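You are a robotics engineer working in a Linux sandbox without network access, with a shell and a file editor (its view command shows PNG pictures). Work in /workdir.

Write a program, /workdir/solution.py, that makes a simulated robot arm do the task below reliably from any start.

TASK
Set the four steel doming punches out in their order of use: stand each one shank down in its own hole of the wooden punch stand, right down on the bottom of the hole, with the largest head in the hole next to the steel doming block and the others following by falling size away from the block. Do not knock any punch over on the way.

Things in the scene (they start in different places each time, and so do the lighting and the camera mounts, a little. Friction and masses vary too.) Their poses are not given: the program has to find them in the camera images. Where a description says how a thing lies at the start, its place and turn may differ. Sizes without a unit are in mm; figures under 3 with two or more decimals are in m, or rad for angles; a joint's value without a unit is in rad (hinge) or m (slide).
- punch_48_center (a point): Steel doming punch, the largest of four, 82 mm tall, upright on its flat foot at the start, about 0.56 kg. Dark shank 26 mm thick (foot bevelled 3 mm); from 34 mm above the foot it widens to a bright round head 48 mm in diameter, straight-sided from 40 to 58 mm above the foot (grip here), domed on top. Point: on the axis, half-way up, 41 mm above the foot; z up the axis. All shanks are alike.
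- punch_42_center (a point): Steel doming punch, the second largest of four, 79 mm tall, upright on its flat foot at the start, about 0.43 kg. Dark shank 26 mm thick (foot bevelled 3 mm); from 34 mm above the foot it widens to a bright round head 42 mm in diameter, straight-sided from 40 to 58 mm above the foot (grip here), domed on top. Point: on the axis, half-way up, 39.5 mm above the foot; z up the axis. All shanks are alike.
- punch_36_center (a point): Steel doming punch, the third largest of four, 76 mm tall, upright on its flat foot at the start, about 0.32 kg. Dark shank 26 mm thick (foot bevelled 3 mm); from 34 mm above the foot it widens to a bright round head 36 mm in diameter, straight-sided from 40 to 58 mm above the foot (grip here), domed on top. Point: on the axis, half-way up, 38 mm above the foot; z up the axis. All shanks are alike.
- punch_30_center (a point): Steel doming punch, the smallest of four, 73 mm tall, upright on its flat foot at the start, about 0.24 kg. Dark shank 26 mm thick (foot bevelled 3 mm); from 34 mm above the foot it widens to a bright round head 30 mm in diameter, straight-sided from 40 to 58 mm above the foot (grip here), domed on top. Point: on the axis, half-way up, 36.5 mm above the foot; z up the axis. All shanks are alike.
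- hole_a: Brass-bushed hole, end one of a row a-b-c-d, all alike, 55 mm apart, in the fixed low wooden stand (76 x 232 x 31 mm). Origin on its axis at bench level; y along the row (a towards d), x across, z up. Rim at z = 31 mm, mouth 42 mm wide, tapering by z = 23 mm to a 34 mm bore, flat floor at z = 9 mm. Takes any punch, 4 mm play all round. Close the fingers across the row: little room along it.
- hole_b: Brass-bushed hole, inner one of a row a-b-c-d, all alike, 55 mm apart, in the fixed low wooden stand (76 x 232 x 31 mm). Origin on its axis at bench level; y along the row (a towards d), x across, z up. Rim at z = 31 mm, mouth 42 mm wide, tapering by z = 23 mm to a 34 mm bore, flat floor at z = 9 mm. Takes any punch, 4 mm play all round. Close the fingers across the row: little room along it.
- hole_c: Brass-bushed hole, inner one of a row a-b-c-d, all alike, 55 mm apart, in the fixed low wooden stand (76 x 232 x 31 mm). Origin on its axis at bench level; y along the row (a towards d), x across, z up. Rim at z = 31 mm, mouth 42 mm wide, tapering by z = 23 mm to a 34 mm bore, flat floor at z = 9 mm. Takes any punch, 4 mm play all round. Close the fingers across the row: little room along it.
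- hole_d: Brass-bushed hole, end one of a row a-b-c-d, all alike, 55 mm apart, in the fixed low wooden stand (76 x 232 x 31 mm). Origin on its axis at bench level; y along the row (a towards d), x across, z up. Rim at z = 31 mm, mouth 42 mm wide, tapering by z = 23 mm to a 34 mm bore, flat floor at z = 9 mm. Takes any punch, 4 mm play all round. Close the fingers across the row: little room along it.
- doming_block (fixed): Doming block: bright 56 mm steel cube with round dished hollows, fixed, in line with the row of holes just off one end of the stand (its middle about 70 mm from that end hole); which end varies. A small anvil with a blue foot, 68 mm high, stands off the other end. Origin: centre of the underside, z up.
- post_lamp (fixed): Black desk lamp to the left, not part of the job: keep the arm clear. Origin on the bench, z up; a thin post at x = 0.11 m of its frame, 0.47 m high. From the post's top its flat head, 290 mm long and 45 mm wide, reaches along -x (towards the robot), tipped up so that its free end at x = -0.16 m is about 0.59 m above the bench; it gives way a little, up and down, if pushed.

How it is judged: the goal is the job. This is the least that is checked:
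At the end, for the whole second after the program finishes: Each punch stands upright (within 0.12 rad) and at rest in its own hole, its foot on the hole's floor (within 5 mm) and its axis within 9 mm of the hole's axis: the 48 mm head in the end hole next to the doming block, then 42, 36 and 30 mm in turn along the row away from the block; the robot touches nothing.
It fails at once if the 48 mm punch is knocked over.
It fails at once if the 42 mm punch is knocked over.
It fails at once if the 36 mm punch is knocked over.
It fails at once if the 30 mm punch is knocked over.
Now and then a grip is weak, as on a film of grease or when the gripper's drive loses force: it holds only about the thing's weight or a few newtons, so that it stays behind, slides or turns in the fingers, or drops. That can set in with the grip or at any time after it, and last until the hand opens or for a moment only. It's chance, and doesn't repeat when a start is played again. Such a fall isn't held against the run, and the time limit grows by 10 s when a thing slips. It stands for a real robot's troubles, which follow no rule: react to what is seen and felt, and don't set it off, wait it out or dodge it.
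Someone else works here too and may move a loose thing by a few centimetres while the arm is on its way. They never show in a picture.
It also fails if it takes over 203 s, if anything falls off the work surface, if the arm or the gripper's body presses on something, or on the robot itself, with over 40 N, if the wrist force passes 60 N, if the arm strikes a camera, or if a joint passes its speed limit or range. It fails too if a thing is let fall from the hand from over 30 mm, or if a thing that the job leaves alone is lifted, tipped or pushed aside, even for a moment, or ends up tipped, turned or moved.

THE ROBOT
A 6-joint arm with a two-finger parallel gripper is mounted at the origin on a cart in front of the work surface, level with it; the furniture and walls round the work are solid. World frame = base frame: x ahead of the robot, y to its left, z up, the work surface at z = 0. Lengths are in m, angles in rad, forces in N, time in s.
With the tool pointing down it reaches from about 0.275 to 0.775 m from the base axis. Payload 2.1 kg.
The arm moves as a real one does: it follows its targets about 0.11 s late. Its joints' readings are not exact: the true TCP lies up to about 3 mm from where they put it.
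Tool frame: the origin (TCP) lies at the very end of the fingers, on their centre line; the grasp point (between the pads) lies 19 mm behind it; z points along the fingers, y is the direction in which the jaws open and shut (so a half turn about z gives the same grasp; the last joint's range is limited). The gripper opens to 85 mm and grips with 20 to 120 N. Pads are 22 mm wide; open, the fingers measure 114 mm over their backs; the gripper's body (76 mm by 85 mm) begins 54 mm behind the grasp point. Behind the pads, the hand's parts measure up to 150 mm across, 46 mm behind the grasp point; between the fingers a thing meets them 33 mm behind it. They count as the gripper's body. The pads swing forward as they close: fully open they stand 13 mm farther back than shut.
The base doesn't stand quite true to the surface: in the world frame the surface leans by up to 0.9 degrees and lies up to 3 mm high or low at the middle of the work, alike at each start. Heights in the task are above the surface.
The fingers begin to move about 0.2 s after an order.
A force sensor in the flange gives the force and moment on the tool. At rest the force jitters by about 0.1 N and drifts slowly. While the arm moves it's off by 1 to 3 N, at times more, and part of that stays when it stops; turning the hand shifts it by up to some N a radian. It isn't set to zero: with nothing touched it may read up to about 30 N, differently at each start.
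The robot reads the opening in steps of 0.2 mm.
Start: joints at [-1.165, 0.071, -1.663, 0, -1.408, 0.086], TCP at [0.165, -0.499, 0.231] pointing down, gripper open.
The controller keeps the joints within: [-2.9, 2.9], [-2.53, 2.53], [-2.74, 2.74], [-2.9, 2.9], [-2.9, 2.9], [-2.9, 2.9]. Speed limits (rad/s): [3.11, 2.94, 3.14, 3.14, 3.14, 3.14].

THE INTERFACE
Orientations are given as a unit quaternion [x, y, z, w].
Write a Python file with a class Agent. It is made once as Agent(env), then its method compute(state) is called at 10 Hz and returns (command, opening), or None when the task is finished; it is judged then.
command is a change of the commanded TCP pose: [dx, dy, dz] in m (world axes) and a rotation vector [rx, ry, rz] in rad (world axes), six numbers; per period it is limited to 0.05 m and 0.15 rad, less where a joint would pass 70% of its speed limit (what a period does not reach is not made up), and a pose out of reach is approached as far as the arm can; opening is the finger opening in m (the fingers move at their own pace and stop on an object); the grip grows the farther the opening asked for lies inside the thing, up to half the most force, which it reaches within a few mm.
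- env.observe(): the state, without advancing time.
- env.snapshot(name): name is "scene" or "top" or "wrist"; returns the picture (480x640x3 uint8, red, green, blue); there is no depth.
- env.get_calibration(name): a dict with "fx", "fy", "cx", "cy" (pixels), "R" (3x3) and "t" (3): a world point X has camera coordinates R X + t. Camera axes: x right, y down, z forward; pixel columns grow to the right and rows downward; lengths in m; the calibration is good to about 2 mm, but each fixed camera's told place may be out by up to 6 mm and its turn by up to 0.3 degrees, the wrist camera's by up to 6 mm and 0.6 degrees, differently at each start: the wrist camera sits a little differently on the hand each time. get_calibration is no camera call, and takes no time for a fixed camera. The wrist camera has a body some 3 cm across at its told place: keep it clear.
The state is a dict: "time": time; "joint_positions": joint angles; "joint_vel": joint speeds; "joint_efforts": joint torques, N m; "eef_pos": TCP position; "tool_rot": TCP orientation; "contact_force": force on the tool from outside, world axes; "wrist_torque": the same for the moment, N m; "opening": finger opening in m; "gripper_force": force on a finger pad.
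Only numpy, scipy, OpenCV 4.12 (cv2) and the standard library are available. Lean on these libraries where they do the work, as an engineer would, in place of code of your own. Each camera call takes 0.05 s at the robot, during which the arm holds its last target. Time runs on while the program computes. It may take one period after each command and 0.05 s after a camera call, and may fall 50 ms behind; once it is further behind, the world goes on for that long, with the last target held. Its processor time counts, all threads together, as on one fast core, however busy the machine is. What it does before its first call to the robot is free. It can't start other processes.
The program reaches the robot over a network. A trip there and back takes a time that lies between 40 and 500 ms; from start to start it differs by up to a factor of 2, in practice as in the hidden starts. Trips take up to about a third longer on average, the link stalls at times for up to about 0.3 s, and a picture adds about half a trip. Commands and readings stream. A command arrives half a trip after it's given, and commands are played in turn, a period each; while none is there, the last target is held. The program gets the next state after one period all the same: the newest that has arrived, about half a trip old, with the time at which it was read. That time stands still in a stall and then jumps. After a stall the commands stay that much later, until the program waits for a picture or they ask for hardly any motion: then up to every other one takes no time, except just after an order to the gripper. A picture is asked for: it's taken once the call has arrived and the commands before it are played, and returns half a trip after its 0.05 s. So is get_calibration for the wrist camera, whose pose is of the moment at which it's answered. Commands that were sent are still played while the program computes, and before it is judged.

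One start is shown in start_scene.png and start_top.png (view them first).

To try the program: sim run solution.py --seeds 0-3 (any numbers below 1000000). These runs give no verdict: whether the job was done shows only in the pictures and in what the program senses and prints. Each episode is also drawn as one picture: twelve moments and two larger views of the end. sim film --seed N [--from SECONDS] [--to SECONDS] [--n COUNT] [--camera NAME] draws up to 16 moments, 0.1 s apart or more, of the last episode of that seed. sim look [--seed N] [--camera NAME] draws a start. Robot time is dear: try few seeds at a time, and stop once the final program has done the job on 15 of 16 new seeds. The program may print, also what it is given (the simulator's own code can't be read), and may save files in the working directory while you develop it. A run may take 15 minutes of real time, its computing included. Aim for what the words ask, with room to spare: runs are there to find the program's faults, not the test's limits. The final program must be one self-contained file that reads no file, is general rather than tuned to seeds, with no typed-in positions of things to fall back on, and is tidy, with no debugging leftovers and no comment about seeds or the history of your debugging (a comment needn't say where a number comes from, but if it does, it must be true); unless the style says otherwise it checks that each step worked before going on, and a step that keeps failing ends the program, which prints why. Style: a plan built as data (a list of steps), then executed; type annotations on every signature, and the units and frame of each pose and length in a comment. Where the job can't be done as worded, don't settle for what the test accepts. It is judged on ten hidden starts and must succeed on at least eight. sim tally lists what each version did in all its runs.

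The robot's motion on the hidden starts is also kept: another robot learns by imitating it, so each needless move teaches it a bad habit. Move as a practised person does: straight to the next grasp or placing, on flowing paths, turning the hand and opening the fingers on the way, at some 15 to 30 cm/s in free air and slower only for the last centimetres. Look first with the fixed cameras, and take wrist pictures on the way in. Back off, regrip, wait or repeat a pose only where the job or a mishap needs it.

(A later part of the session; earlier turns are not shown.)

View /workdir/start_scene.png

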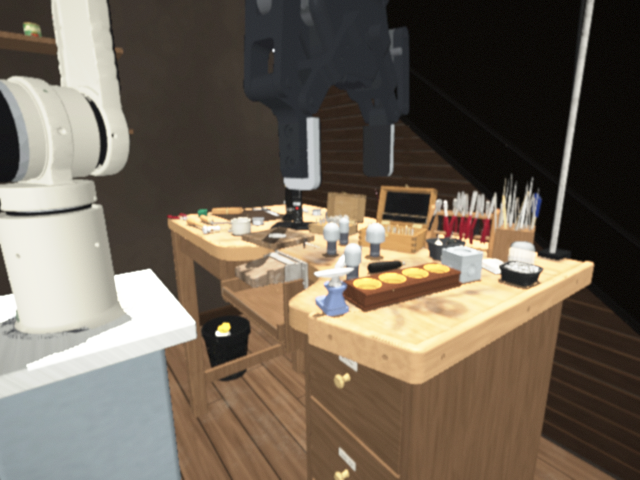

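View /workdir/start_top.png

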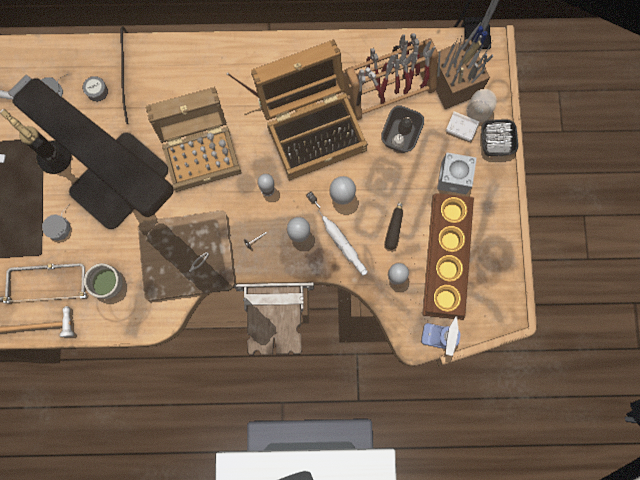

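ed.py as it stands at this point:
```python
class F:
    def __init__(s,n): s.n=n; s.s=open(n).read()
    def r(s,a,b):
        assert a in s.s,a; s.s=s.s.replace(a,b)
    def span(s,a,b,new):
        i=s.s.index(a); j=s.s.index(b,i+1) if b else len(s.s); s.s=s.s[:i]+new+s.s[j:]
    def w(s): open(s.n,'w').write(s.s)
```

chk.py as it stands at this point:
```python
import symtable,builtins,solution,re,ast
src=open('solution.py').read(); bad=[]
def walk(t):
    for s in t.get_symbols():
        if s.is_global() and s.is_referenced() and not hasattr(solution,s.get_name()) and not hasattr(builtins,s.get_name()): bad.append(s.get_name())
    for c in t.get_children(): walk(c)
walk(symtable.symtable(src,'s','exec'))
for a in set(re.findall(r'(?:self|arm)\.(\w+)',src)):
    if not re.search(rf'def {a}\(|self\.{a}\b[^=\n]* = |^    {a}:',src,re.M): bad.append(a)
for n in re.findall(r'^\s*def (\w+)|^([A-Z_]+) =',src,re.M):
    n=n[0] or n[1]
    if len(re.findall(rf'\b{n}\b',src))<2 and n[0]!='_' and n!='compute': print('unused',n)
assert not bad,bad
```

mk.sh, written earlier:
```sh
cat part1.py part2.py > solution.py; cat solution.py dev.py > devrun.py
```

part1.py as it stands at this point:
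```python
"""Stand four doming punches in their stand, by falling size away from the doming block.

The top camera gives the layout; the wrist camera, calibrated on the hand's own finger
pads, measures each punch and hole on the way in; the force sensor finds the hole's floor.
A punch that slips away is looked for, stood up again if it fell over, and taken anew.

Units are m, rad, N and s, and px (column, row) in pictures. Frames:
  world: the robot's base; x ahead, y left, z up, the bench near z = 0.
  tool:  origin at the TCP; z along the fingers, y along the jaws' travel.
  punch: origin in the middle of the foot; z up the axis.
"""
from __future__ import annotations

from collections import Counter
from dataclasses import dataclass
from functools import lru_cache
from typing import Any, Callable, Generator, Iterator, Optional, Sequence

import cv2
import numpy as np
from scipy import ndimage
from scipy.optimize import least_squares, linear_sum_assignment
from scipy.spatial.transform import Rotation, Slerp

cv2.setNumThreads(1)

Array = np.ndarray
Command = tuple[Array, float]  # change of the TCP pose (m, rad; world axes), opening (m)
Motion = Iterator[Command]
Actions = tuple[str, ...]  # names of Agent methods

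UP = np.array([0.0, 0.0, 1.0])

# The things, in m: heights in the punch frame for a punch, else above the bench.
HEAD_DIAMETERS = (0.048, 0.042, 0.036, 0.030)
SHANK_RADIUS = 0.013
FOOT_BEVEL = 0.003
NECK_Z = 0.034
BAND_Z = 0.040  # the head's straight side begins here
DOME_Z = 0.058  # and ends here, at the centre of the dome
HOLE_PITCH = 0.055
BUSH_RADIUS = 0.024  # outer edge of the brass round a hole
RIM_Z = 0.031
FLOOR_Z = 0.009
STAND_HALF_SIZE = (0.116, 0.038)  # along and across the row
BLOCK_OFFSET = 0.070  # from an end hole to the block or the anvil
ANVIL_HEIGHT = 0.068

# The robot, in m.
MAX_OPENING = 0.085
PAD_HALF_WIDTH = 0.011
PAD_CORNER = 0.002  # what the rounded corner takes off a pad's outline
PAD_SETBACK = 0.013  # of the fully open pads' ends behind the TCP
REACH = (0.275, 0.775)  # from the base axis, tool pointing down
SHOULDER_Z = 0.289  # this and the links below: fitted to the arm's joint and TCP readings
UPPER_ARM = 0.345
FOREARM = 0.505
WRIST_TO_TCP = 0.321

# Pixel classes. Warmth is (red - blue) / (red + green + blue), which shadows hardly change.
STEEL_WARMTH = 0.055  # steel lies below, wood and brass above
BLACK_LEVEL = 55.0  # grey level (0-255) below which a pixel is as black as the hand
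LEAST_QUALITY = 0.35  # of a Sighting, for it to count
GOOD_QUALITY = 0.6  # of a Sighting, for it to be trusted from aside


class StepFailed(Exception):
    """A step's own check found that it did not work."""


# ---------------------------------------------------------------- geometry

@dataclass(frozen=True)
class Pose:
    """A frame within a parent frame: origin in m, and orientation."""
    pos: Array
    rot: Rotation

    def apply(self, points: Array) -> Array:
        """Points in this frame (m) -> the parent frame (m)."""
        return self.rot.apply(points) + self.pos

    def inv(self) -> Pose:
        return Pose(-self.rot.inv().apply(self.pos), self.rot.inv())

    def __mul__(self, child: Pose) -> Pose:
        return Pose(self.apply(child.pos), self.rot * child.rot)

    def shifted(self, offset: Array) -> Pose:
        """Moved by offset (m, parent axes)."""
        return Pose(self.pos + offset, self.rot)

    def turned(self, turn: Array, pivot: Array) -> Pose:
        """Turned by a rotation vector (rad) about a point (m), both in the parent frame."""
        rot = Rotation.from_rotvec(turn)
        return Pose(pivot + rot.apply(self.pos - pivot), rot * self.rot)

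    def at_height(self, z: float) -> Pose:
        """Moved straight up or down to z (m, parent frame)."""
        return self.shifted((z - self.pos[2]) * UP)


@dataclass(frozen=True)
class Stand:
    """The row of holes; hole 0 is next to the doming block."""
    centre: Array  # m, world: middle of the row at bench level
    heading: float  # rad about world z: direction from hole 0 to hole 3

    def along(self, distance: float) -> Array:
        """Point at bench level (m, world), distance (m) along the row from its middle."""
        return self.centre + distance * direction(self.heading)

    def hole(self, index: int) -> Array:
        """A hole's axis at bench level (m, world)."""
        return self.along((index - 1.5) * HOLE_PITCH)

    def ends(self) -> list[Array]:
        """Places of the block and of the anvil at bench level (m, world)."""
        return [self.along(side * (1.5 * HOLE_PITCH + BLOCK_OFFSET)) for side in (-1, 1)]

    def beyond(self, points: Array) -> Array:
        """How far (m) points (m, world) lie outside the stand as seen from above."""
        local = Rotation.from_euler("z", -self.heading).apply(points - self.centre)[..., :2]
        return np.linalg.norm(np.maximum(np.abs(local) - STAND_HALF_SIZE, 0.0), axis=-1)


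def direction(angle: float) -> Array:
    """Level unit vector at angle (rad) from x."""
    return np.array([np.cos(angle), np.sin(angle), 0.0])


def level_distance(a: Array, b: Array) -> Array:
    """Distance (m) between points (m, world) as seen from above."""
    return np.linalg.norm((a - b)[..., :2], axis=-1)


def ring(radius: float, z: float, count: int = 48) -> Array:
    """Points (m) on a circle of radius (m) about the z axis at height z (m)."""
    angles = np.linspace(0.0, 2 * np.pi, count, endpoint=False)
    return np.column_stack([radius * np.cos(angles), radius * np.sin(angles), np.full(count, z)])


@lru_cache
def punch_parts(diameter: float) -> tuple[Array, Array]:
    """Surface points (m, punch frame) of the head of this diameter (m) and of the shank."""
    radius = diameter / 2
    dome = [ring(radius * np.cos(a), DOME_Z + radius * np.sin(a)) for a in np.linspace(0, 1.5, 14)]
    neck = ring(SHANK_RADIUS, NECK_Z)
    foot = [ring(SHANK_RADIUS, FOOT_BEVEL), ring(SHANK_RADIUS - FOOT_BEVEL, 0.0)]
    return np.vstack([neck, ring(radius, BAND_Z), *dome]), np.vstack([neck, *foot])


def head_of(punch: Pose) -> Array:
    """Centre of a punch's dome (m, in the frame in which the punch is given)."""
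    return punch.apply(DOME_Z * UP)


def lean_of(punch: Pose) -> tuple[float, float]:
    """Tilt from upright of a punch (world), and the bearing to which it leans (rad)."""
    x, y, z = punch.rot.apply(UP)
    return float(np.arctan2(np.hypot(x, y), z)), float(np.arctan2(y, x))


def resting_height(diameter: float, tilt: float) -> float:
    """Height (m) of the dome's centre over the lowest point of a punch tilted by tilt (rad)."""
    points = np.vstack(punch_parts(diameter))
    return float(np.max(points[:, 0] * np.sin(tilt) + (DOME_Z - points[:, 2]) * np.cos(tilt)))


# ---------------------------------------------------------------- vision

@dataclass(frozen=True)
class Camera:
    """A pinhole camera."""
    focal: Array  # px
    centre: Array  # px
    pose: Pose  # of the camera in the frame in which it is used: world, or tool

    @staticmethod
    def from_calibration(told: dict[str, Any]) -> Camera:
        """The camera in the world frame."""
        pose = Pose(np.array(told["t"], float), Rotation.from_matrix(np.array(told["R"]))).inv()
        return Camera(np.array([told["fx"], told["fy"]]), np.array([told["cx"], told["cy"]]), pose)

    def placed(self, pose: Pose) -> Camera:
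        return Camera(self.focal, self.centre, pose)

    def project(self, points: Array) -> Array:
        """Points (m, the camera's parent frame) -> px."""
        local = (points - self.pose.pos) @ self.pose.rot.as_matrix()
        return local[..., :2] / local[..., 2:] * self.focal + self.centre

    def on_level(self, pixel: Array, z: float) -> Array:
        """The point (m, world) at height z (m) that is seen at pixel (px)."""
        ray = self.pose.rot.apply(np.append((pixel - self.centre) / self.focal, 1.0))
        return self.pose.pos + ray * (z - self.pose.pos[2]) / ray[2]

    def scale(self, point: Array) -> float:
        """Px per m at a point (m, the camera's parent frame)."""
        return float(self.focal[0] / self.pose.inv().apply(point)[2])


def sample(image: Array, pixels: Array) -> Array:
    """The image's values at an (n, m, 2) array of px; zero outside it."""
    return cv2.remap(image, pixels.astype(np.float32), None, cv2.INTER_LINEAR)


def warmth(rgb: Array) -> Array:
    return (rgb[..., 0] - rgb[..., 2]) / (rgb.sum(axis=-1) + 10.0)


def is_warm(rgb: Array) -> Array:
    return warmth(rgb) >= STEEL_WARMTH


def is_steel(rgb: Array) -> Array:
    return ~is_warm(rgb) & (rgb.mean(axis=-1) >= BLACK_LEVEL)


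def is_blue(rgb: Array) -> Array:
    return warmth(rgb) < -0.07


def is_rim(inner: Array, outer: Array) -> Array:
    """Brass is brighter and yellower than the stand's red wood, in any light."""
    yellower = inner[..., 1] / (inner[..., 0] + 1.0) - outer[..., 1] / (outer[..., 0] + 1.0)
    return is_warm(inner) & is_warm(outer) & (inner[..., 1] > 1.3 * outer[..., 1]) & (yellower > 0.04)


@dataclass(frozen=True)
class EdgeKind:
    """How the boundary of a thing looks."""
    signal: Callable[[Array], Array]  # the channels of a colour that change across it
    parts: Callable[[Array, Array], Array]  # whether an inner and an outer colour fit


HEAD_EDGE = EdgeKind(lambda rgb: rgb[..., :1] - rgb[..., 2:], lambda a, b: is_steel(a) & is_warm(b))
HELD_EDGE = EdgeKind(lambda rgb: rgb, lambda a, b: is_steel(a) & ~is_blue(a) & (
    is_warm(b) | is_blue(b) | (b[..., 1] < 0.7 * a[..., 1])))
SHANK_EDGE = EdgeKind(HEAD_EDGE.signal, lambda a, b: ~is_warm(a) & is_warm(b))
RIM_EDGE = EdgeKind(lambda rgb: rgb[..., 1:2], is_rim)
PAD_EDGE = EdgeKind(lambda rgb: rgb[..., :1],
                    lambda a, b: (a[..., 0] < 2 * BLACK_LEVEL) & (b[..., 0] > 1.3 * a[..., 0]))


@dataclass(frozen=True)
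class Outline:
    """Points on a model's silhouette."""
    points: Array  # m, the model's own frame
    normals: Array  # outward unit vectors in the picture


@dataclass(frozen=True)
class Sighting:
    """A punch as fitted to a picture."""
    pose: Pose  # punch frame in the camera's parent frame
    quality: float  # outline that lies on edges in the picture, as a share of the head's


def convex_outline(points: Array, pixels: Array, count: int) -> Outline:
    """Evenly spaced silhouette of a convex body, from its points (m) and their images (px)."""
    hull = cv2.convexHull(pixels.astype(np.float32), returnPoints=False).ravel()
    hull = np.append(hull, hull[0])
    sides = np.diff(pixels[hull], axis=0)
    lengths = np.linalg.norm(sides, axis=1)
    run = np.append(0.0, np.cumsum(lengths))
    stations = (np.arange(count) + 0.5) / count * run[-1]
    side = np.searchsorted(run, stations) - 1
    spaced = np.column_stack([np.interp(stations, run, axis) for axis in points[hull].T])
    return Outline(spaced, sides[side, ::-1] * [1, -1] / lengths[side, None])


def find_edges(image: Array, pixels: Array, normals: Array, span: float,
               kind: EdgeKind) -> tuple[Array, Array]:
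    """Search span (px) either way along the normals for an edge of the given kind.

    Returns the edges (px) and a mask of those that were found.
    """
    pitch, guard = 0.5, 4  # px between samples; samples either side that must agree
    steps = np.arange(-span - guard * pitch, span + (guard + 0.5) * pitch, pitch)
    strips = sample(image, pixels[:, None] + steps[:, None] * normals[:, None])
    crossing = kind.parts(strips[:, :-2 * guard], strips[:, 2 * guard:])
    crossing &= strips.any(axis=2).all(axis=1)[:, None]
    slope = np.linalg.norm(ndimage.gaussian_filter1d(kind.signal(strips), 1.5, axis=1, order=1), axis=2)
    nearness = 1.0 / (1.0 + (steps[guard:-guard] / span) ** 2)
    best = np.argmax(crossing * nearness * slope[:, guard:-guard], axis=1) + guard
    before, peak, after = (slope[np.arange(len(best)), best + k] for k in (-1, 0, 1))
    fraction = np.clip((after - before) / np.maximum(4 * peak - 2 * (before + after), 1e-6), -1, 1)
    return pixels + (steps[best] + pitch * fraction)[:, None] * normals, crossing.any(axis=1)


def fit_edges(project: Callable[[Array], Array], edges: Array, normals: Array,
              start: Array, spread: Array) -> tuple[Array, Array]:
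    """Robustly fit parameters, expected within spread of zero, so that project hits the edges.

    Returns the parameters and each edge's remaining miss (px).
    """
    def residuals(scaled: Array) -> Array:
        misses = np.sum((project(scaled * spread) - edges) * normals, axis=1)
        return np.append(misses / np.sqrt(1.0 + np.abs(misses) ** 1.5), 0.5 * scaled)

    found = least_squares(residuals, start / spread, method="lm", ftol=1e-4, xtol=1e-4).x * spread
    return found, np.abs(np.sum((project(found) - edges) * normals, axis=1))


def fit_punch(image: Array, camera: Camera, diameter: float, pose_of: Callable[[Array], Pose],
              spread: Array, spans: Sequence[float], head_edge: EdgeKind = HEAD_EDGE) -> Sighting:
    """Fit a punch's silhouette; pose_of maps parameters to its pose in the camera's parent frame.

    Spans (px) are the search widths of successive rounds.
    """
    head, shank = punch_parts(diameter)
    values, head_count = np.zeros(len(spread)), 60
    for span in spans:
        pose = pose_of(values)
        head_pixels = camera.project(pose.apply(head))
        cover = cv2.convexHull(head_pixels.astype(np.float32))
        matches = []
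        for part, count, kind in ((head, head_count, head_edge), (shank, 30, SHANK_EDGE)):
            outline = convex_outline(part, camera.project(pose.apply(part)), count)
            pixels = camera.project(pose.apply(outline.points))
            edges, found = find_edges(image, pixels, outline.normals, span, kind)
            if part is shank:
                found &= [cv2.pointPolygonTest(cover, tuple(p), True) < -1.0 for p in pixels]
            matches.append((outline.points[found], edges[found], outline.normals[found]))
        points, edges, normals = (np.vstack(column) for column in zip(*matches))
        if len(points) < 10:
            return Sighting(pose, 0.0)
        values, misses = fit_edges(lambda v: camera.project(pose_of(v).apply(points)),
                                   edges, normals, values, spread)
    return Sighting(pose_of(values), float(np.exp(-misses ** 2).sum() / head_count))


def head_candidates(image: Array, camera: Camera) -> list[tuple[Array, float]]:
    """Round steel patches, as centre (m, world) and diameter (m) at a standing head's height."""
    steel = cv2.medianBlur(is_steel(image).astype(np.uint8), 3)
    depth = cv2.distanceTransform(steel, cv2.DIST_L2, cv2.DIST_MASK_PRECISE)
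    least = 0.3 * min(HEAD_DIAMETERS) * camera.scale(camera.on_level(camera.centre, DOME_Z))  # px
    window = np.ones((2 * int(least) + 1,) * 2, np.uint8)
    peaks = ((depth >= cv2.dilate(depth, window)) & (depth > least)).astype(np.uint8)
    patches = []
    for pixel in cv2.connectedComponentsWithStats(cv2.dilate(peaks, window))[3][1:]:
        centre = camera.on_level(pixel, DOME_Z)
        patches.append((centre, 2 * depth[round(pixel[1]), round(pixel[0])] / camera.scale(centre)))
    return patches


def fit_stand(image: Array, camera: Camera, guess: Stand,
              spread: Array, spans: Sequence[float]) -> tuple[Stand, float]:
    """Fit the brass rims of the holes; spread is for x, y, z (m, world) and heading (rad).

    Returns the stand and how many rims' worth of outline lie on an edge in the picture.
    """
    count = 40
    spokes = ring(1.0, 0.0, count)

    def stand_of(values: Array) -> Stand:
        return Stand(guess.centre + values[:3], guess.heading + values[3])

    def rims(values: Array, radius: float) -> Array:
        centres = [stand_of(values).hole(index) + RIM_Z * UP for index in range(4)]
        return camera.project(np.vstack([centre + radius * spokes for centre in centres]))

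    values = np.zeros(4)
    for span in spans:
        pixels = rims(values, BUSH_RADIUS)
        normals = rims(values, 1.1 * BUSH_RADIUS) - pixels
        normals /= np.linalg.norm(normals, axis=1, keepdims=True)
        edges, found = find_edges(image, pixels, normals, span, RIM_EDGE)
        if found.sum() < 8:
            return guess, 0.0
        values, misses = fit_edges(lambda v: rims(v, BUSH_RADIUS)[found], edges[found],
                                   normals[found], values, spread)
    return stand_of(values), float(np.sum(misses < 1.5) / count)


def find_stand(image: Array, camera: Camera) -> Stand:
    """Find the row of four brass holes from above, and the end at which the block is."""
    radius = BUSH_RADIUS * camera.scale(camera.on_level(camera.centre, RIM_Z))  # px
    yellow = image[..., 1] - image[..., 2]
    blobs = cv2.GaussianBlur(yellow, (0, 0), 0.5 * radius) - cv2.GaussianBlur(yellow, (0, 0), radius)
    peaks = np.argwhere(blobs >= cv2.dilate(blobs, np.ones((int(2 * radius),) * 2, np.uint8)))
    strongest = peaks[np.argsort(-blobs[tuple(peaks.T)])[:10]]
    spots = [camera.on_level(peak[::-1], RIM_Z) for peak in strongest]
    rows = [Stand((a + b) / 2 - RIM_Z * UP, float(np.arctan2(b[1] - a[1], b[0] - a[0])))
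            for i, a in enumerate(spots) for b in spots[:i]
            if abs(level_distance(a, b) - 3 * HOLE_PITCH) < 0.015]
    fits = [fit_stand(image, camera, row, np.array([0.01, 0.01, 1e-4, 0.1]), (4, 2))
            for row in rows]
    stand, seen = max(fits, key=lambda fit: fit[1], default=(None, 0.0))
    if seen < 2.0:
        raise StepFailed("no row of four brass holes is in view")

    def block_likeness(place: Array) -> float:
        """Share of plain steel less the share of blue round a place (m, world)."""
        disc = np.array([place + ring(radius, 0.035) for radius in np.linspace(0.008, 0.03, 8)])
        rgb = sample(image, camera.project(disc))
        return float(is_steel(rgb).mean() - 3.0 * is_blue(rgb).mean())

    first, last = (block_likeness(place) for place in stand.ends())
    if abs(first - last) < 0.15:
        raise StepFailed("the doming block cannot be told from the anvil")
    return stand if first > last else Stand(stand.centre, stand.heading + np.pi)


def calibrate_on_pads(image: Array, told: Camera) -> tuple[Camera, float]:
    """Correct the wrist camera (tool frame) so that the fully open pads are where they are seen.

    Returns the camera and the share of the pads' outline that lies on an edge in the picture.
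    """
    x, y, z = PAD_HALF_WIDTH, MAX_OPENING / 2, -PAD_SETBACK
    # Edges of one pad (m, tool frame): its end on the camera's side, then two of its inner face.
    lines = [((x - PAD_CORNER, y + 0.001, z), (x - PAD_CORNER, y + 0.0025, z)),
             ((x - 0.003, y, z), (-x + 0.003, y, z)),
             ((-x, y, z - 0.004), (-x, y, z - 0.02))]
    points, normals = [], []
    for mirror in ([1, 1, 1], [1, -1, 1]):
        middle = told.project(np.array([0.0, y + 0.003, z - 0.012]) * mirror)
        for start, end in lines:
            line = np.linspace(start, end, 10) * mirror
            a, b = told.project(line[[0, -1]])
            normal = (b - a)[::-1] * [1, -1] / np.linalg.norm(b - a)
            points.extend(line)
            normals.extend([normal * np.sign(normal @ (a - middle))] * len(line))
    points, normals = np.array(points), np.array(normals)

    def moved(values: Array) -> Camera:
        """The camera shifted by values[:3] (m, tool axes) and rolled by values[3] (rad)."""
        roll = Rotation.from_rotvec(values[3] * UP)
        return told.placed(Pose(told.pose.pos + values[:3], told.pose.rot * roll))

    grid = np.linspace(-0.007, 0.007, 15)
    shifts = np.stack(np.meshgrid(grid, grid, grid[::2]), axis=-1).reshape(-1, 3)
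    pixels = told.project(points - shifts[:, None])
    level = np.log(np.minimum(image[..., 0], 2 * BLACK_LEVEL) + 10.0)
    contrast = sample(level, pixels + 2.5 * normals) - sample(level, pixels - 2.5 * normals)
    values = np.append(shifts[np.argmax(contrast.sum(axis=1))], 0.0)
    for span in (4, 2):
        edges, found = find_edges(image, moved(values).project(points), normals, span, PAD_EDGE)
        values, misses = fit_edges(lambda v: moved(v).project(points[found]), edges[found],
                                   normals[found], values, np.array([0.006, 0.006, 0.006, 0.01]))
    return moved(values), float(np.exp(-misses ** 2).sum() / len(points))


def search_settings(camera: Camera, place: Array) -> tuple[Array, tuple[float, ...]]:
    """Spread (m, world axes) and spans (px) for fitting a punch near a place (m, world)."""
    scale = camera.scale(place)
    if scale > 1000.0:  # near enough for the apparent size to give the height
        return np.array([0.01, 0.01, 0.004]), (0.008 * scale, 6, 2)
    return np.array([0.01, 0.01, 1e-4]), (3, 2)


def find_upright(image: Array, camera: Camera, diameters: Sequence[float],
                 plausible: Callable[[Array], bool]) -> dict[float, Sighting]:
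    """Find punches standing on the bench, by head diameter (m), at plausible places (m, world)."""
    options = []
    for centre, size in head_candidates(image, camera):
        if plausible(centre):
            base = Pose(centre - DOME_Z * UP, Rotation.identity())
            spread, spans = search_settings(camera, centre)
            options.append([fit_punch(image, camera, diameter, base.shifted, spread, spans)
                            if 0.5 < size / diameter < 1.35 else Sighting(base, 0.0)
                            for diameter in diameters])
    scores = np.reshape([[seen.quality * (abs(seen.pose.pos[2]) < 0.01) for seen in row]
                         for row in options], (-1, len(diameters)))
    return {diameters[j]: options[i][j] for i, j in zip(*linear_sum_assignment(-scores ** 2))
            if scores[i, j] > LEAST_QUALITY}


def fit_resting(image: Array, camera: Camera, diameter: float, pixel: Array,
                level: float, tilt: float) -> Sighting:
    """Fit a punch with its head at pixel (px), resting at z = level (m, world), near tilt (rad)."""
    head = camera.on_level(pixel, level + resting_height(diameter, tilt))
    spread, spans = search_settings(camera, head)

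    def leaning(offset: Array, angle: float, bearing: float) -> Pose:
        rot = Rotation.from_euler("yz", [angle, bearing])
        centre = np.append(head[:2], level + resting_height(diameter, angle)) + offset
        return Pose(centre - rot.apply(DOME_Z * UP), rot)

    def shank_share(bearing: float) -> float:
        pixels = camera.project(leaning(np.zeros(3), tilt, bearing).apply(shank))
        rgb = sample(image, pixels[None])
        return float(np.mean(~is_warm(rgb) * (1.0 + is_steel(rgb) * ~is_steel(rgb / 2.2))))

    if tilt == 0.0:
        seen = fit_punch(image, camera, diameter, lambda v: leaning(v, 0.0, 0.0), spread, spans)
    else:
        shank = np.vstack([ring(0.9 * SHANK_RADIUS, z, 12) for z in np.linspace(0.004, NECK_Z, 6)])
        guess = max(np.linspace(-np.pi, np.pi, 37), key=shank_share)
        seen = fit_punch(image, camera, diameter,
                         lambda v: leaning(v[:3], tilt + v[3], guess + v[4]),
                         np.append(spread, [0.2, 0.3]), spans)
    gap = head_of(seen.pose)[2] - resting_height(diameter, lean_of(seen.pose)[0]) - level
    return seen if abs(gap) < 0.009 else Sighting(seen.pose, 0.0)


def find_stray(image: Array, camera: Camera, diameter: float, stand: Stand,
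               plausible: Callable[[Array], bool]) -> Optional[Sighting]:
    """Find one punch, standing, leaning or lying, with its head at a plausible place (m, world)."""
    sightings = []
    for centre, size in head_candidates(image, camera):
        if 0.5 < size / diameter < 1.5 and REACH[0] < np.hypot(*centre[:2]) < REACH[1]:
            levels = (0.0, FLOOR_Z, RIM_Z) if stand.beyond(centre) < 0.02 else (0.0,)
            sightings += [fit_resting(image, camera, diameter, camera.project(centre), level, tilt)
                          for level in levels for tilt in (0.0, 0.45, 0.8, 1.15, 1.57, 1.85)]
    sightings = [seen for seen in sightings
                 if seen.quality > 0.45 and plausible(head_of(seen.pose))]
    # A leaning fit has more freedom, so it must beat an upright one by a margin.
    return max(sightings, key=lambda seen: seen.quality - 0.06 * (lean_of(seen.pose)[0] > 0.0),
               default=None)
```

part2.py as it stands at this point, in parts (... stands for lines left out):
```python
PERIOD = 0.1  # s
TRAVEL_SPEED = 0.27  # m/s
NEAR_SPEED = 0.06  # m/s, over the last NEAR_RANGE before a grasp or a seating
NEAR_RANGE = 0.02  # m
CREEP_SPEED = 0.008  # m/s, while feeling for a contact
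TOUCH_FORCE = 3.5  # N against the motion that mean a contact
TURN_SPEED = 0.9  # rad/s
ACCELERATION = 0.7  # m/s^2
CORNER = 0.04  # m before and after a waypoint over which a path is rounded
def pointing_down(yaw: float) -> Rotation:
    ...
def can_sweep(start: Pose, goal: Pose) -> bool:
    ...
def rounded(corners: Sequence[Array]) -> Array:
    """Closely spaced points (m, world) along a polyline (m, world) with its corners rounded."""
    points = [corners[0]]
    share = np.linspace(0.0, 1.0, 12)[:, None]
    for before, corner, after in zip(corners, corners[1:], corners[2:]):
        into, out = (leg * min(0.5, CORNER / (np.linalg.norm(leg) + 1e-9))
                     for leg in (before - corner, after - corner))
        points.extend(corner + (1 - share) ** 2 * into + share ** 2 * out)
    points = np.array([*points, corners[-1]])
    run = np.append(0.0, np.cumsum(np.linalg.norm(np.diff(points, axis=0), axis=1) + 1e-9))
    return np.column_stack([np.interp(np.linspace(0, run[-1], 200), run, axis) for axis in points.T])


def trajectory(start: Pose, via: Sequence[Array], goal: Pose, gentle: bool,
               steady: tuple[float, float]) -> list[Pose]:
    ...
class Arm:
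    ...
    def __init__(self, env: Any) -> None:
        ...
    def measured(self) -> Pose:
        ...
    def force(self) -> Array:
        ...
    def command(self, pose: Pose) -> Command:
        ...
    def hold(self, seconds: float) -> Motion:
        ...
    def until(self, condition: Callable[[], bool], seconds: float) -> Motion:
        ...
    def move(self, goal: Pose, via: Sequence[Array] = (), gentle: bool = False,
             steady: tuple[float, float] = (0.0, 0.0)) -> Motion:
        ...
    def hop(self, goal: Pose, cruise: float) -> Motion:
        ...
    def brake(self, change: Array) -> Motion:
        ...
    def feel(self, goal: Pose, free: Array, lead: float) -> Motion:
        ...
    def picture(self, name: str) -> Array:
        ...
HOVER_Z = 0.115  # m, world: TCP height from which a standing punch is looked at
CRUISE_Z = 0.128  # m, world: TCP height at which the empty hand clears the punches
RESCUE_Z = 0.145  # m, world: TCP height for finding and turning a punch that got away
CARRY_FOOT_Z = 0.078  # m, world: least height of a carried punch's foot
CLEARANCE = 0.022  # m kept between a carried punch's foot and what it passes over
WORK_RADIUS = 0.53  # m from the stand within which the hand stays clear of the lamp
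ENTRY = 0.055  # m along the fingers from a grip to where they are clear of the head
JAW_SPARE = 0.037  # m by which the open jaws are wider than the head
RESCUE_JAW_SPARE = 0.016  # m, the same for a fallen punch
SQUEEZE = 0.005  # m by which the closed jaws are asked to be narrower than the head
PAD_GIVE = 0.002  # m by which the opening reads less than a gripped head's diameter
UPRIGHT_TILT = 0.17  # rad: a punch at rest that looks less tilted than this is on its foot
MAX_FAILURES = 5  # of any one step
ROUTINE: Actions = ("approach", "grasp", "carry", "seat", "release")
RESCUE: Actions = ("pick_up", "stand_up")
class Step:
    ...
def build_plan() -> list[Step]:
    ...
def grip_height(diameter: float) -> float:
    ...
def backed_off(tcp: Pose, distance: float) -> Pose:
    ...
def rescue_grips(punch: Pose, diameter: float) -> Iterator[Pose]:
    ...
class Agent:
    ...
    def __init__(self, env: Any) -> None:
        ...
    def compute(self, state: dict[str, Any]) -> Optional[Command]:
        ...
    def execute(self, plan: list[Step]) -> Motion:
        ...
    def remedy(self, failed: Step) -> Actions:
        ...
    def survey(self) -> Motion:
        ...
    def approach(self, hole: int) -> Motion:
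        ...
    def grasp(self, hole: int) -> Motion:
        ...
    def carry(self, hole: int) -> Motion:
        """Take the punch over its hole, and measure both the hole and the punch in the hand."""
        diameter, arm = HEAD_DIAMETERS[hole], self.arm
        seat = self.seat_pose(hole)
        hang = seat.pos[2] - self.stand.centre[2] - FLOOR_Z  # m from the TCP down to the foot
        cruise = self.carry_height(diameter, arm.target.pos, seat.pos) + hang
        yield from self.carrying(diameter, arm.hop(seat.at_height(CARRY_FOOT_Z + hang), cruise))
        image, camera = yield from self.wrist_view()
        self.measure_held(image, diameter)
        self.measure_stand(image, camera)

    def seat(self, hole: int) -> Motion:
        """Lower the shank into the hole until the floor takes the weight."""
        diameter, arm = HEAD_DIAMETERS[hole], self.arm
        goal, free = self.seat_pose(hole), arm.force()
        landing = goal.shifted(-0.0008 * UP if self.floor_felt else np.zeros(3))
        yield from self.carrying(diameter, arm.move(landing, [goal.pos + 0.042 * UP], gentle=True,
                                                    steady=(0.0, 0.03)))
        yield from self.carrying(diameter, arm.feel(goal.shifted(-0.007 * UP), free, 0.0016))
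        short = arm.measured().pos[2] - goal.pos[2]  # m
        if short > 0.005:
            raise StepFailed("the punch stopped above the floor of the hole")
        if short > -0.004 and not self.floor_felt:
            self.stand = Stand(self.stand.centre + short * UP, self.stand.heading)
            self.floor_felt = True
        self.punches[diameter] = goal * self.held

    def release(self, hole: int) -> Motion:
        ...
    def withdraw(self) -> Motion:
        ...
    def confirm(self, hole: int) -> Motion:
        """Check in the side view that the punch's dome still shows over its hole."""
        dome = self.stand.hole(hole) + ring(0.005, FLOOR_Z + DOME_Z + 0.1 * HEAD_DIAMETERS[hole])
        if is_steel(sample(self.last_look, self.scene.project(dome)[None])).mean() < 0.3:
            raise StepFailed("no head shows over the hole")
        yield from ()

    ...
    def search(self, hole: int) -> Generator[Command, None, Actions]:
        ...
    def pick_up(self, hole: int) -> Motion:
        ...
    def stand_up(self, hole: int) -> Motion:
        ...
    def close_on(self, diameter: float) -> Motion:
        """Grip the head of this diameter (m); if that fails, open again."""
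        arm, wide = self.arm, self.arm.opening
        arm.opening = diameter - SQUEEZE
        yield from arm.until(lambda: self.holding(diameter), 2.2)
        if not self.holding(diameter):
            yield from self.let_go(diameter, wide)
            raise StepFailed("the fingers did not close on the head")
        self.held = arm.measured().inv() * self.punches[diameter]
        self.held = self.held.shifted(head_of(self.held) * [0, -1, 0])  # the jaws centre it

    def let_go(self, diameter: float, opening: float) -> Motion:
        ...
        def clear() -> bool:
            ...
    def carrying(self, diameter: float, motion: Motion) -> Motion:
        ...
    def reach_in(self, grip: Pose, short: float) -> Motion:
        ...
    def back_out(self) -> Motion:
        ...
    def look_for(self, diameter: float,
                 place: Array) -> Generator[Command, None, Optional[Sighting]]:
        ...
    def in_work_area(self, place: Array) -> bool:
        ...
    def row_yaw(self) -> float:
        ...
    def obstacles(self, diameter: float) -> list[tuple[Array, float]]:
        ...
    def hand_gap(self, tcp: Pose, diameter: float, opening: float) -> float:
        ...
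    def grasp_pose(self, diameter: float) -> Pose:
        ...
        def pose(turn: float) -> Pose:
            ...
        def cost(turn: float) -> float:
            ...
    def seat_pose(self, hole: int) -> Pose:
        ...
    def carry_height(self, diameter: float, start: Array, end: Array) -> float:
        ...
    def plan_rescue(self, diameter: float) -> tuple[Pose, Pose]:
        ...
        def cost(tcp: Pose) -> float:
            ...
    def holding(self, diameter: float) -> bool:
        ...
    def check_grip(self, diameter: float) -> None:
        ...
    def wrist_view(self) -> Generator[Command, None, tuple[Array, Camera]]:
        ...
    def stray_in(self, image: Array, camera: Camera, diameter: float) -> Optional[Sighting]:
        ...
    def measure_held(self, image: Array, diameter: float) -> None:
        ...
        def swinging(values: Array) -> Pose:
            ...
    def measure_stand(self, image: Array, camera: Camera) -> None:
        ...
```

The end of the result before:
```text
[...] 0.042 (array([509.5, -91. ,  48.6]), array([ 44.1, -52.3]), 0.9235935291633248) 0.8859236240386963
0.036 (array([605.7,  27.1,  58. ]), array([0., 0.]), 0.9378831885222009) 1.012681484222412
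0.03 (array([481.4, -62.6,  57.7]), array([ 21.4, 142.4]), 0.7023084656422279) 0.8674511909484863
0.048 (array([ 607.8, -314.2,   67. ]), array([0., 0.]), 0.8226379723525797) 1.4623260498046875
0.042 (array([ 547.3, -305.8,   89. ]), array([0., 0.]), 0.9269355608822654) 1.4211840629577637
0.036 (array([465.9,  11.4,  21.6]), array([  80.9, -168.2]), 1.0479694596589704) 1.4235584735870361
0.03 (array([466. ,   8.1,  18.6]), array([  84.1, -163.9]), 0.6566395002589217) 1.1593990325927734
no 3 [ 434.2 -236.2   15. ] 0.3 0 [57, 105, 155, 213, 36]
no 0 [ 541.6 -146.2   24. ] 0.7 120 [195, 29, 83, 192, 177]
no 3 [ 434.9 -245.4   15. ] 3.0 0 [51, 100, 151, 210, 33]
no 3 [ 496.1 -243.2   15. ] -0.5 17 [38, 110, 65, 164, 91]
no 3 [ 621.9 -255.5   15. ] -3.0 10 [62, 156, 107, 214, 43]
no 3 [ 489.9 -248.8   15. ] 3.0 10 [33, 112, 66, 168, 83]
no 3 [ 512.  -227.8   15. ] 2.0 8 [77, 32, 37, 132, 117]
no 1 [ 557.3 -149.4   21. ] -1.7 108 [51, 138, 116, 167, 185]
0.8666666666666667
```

```bash
cd /workdir; python - <<'E'
from ed import F
f=F('part1.py')
f.r("    return is_warm(inner) & is_warm(outer) & (inner[..., 1] > 1.3 * outer[..., 1]) & (yellower > 0.04)","    brighter = inner[..., 1] > 1.3 * outer[..., 1]\n    return is_warm(inner) & is_warm(outer) & brighter & (yellower > 0.04)")
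f.r("    slope = np.linalg.norm(ndimage.gaussian_filter1d(kind.signal(strips), 1.5, axis=1, order=1), axis=2)","    change = ndimage.gaussian_filter1d(kind.signal(strips), 1.5, axis=1, order=1)\n    slope = np.linalg.norm(change, axis=2)")
f.r("0.5 * radius) - cv2","radius / 2) - cv2")
f.r('''        pixels = camera.project(leaning(np.zeros(3), tilt, bearing).apply(shank))
        rgb = sample(image, pixels[None])
        return float(np.mean(~is_warm(rgb) * (1.0 + is_steel(rgb) * ~is_steel(rgb / 2.2))))''','''        """How well the shank falls on grey, and best on dark grey, at this bearing (rad)."""
        rgb = sample(image, camera.project(leaning(np.zeros(3), tilt, bearing).apply(shank))[None])
        dark_grey = is_steel(rgb) & (rgb.mean(axis=-1) < 2.2 * BLACK_LEVEL)
        return float(np.mean(~is_warm(rgb)) + np.mean(dark_grey))''')
f.w()
f=F('part2.py')
f.r("    return np.column_stack([np.interp(np.linspace(0, run[-1], 200), run, axis) for axis in points.T])","    stations = np.linspace(0.0, run[-1], 200)\n    return np.column_stack([np.interp(stations, run, axis) for axis in points.T])")
f.r("        if is_steel(sample(self.last_look, self.scene.project(dome)[None])).mean() < 0.3:","        rgb = sample(self.last_look, self.scene.project(dome)[None])\n        if np.median(warmth(rgb)) > 1.5 * STEEL_WARMTH or np.median(rgb) < BLACK_LEVEL:")
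f.r('''        yield from self.carrying(diameter, arm.move(landing, [goal.pos + 0.042 * UP], gentle=True,
                                                    steady=(0.0, 0.03)))
''','''        # With the shank in the hole the grip is eased, so a blocked punch slides in the pads.
        eased = min(arm.state["opening"] + 0.0007, diameter - 0.001)  # m
        descent = arm.move(landing, [goal.pos + 0.042 * UP], gentle=True, steady=(0.0, 0.03))
        for command in self.carrying(diameter, descent):
            yield command
            if arm.target.pos[2] < goal.pos[2] + 0.045:
                arm.opening = eased
''')
f.r("        seat = self.seat_pose(hole)\n","        arm.opening = diameter - SQUEEZE\n        seat = self.seat_pose(hole)\n")
f.w()
E
cat > drop.py <<'E'
_B=Agent
class Agent(_B):
    done=None
    def carry(s,h):
        s.done=s.done or set(); first=h not in s.done and (h+s.id)%2==0; s.done.add(h); k=3+(s.id//7+h)%3
        for i,(c,o) in enumerate(super().carry(h)):
            yield c,(HEAD_DIAMETERS[h]+.001 if first and i>=k else o)
E
sed -i 's/python chk.py/cat devrun.py drop.py > droptest.py; python chk.py/' mk.sh; sh mk.sh && sim run droptest.py --seeds 12-13 | grep -v "  up"
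```

```text
seed 12: ran (62.47 s, 7.58 s of it while the program computed)
  peaks (forces smoothed over 0.04 s; joint_speed as a share of its limit): {'wrist_N': 13.11, 'joint_speed': 0.29}
  printed:
    id 499999
      held [-0.5 -0.  37.7] [-0.2  0.1 37.6] stand [ 488.3 -272.4    3.7] 2.982 q0.97
      seat short -1.2 t 3.4 [0.7 1.2 4.8]
    22.5 s: Step(action='carry', hole=1) failed: the punch has slipped out of the hand
      stray 25.1 (array([ 517.9, -195.5,   14.1]), array([  98.7, -104.6]), 0.45)
      stray 27.8 None
    27.8 s: Step(action='search', hole=1) failed: the punch is nowhere to be seen
      stray 31.3 (array([ 518.4, -194.7,   15.1]), array([ 104.1, -103.5]), 0.45)
      stray 34.0 None
    34.0 s: Step(action='search', hole=1) failed: the punch is nowhere to be seen
      stray 37.6 None
      stray 41.6 (array([429.5,  23.3,  29.1]), array([ 72.3, -81.8]), 0.51)
      stray 46.2 None
    46.2 s: Step(action='search', hole=1) failed: the punch is nowhere to be seen
      stray 48.5 None
      stray 52.6 None
    52.6 s: Step(action='search', hole=1) failed: the punch is nowhere to be seen
      stray 57.2 (array([ 519.2, -194.8,   14.9]), array([  91., -104.]), 0.48)
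      stray 59.8 None
    59.8 s: Step(action='search', hole=1) failed: the punch is nowhere to be seen
    Giving up, as Step(action='search', hole=1) keeps failing: the punch is nowhere to be seen
seed 13: ran (24.04 s, 3.16 s of it while the program computed)
  peaks (forces smoothed over 0.04 s; joint_speed as a share of its limit): {'wrist_N': 14.21, 'joint_speed': 0.29}; upsets: ['punch_48 was moved 32 mm at 3.2 s']
  printed:
    id 141200
    10.1 s: Step(action='carry', hole=0) failed: the punch has slipped out of the hand
      stray 12.5 (array([ 465. , -173.3,   29.4]), array([74.4, 62.9]), 1.16)
      stray 14.6 (array([ 466.5, -174.4,   30.9]), array([74.3, 63. ]), 1.13)
    14.6 s: Step(action='pick_up', hole=0) failed: the hand cannot get at the fallen punch
      stray 16.5 (array([ 466.4, -174.6,   31. ]), array([74.8, 63.1]), 1.11)
    16.5 s: Step(action='pick_up', hole=0) failed: the hand cannot get at the fallen punch
      stray 18.3 (array([ 466.4, -174.4,   31. ]), array([74.8, 63.1]), 1.11)
    18.3 s: Step(action='pick_up', hole=0) failed: the hand cannot get at the fallen punch
      stray 20.0 (array([ 466.4, -174.4,   31. ]), array([74.8, 63.1]), 1.12)
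    20.0 s: Step(action='pick_up', hole=0) failed: the hand cannot get at the fallen punch
      stray 22.0 (array([ 466.4, -174.5,   31. ]), array([74.8, 63.1]), 1.11)
    22.0 s: Step(action='pick_up', hole=0) failed: the hand cannot get at the fallen punch
    Giving up, as Step(action='pick_up', hole=0) keeps failing: the hand cannot get at the fallen punch
seed 12 drawn, picture: /workdir/pics/film_24_12.png
seed 13 drawn, picture: /workdir/pics/film_24_13.png
2 run
```

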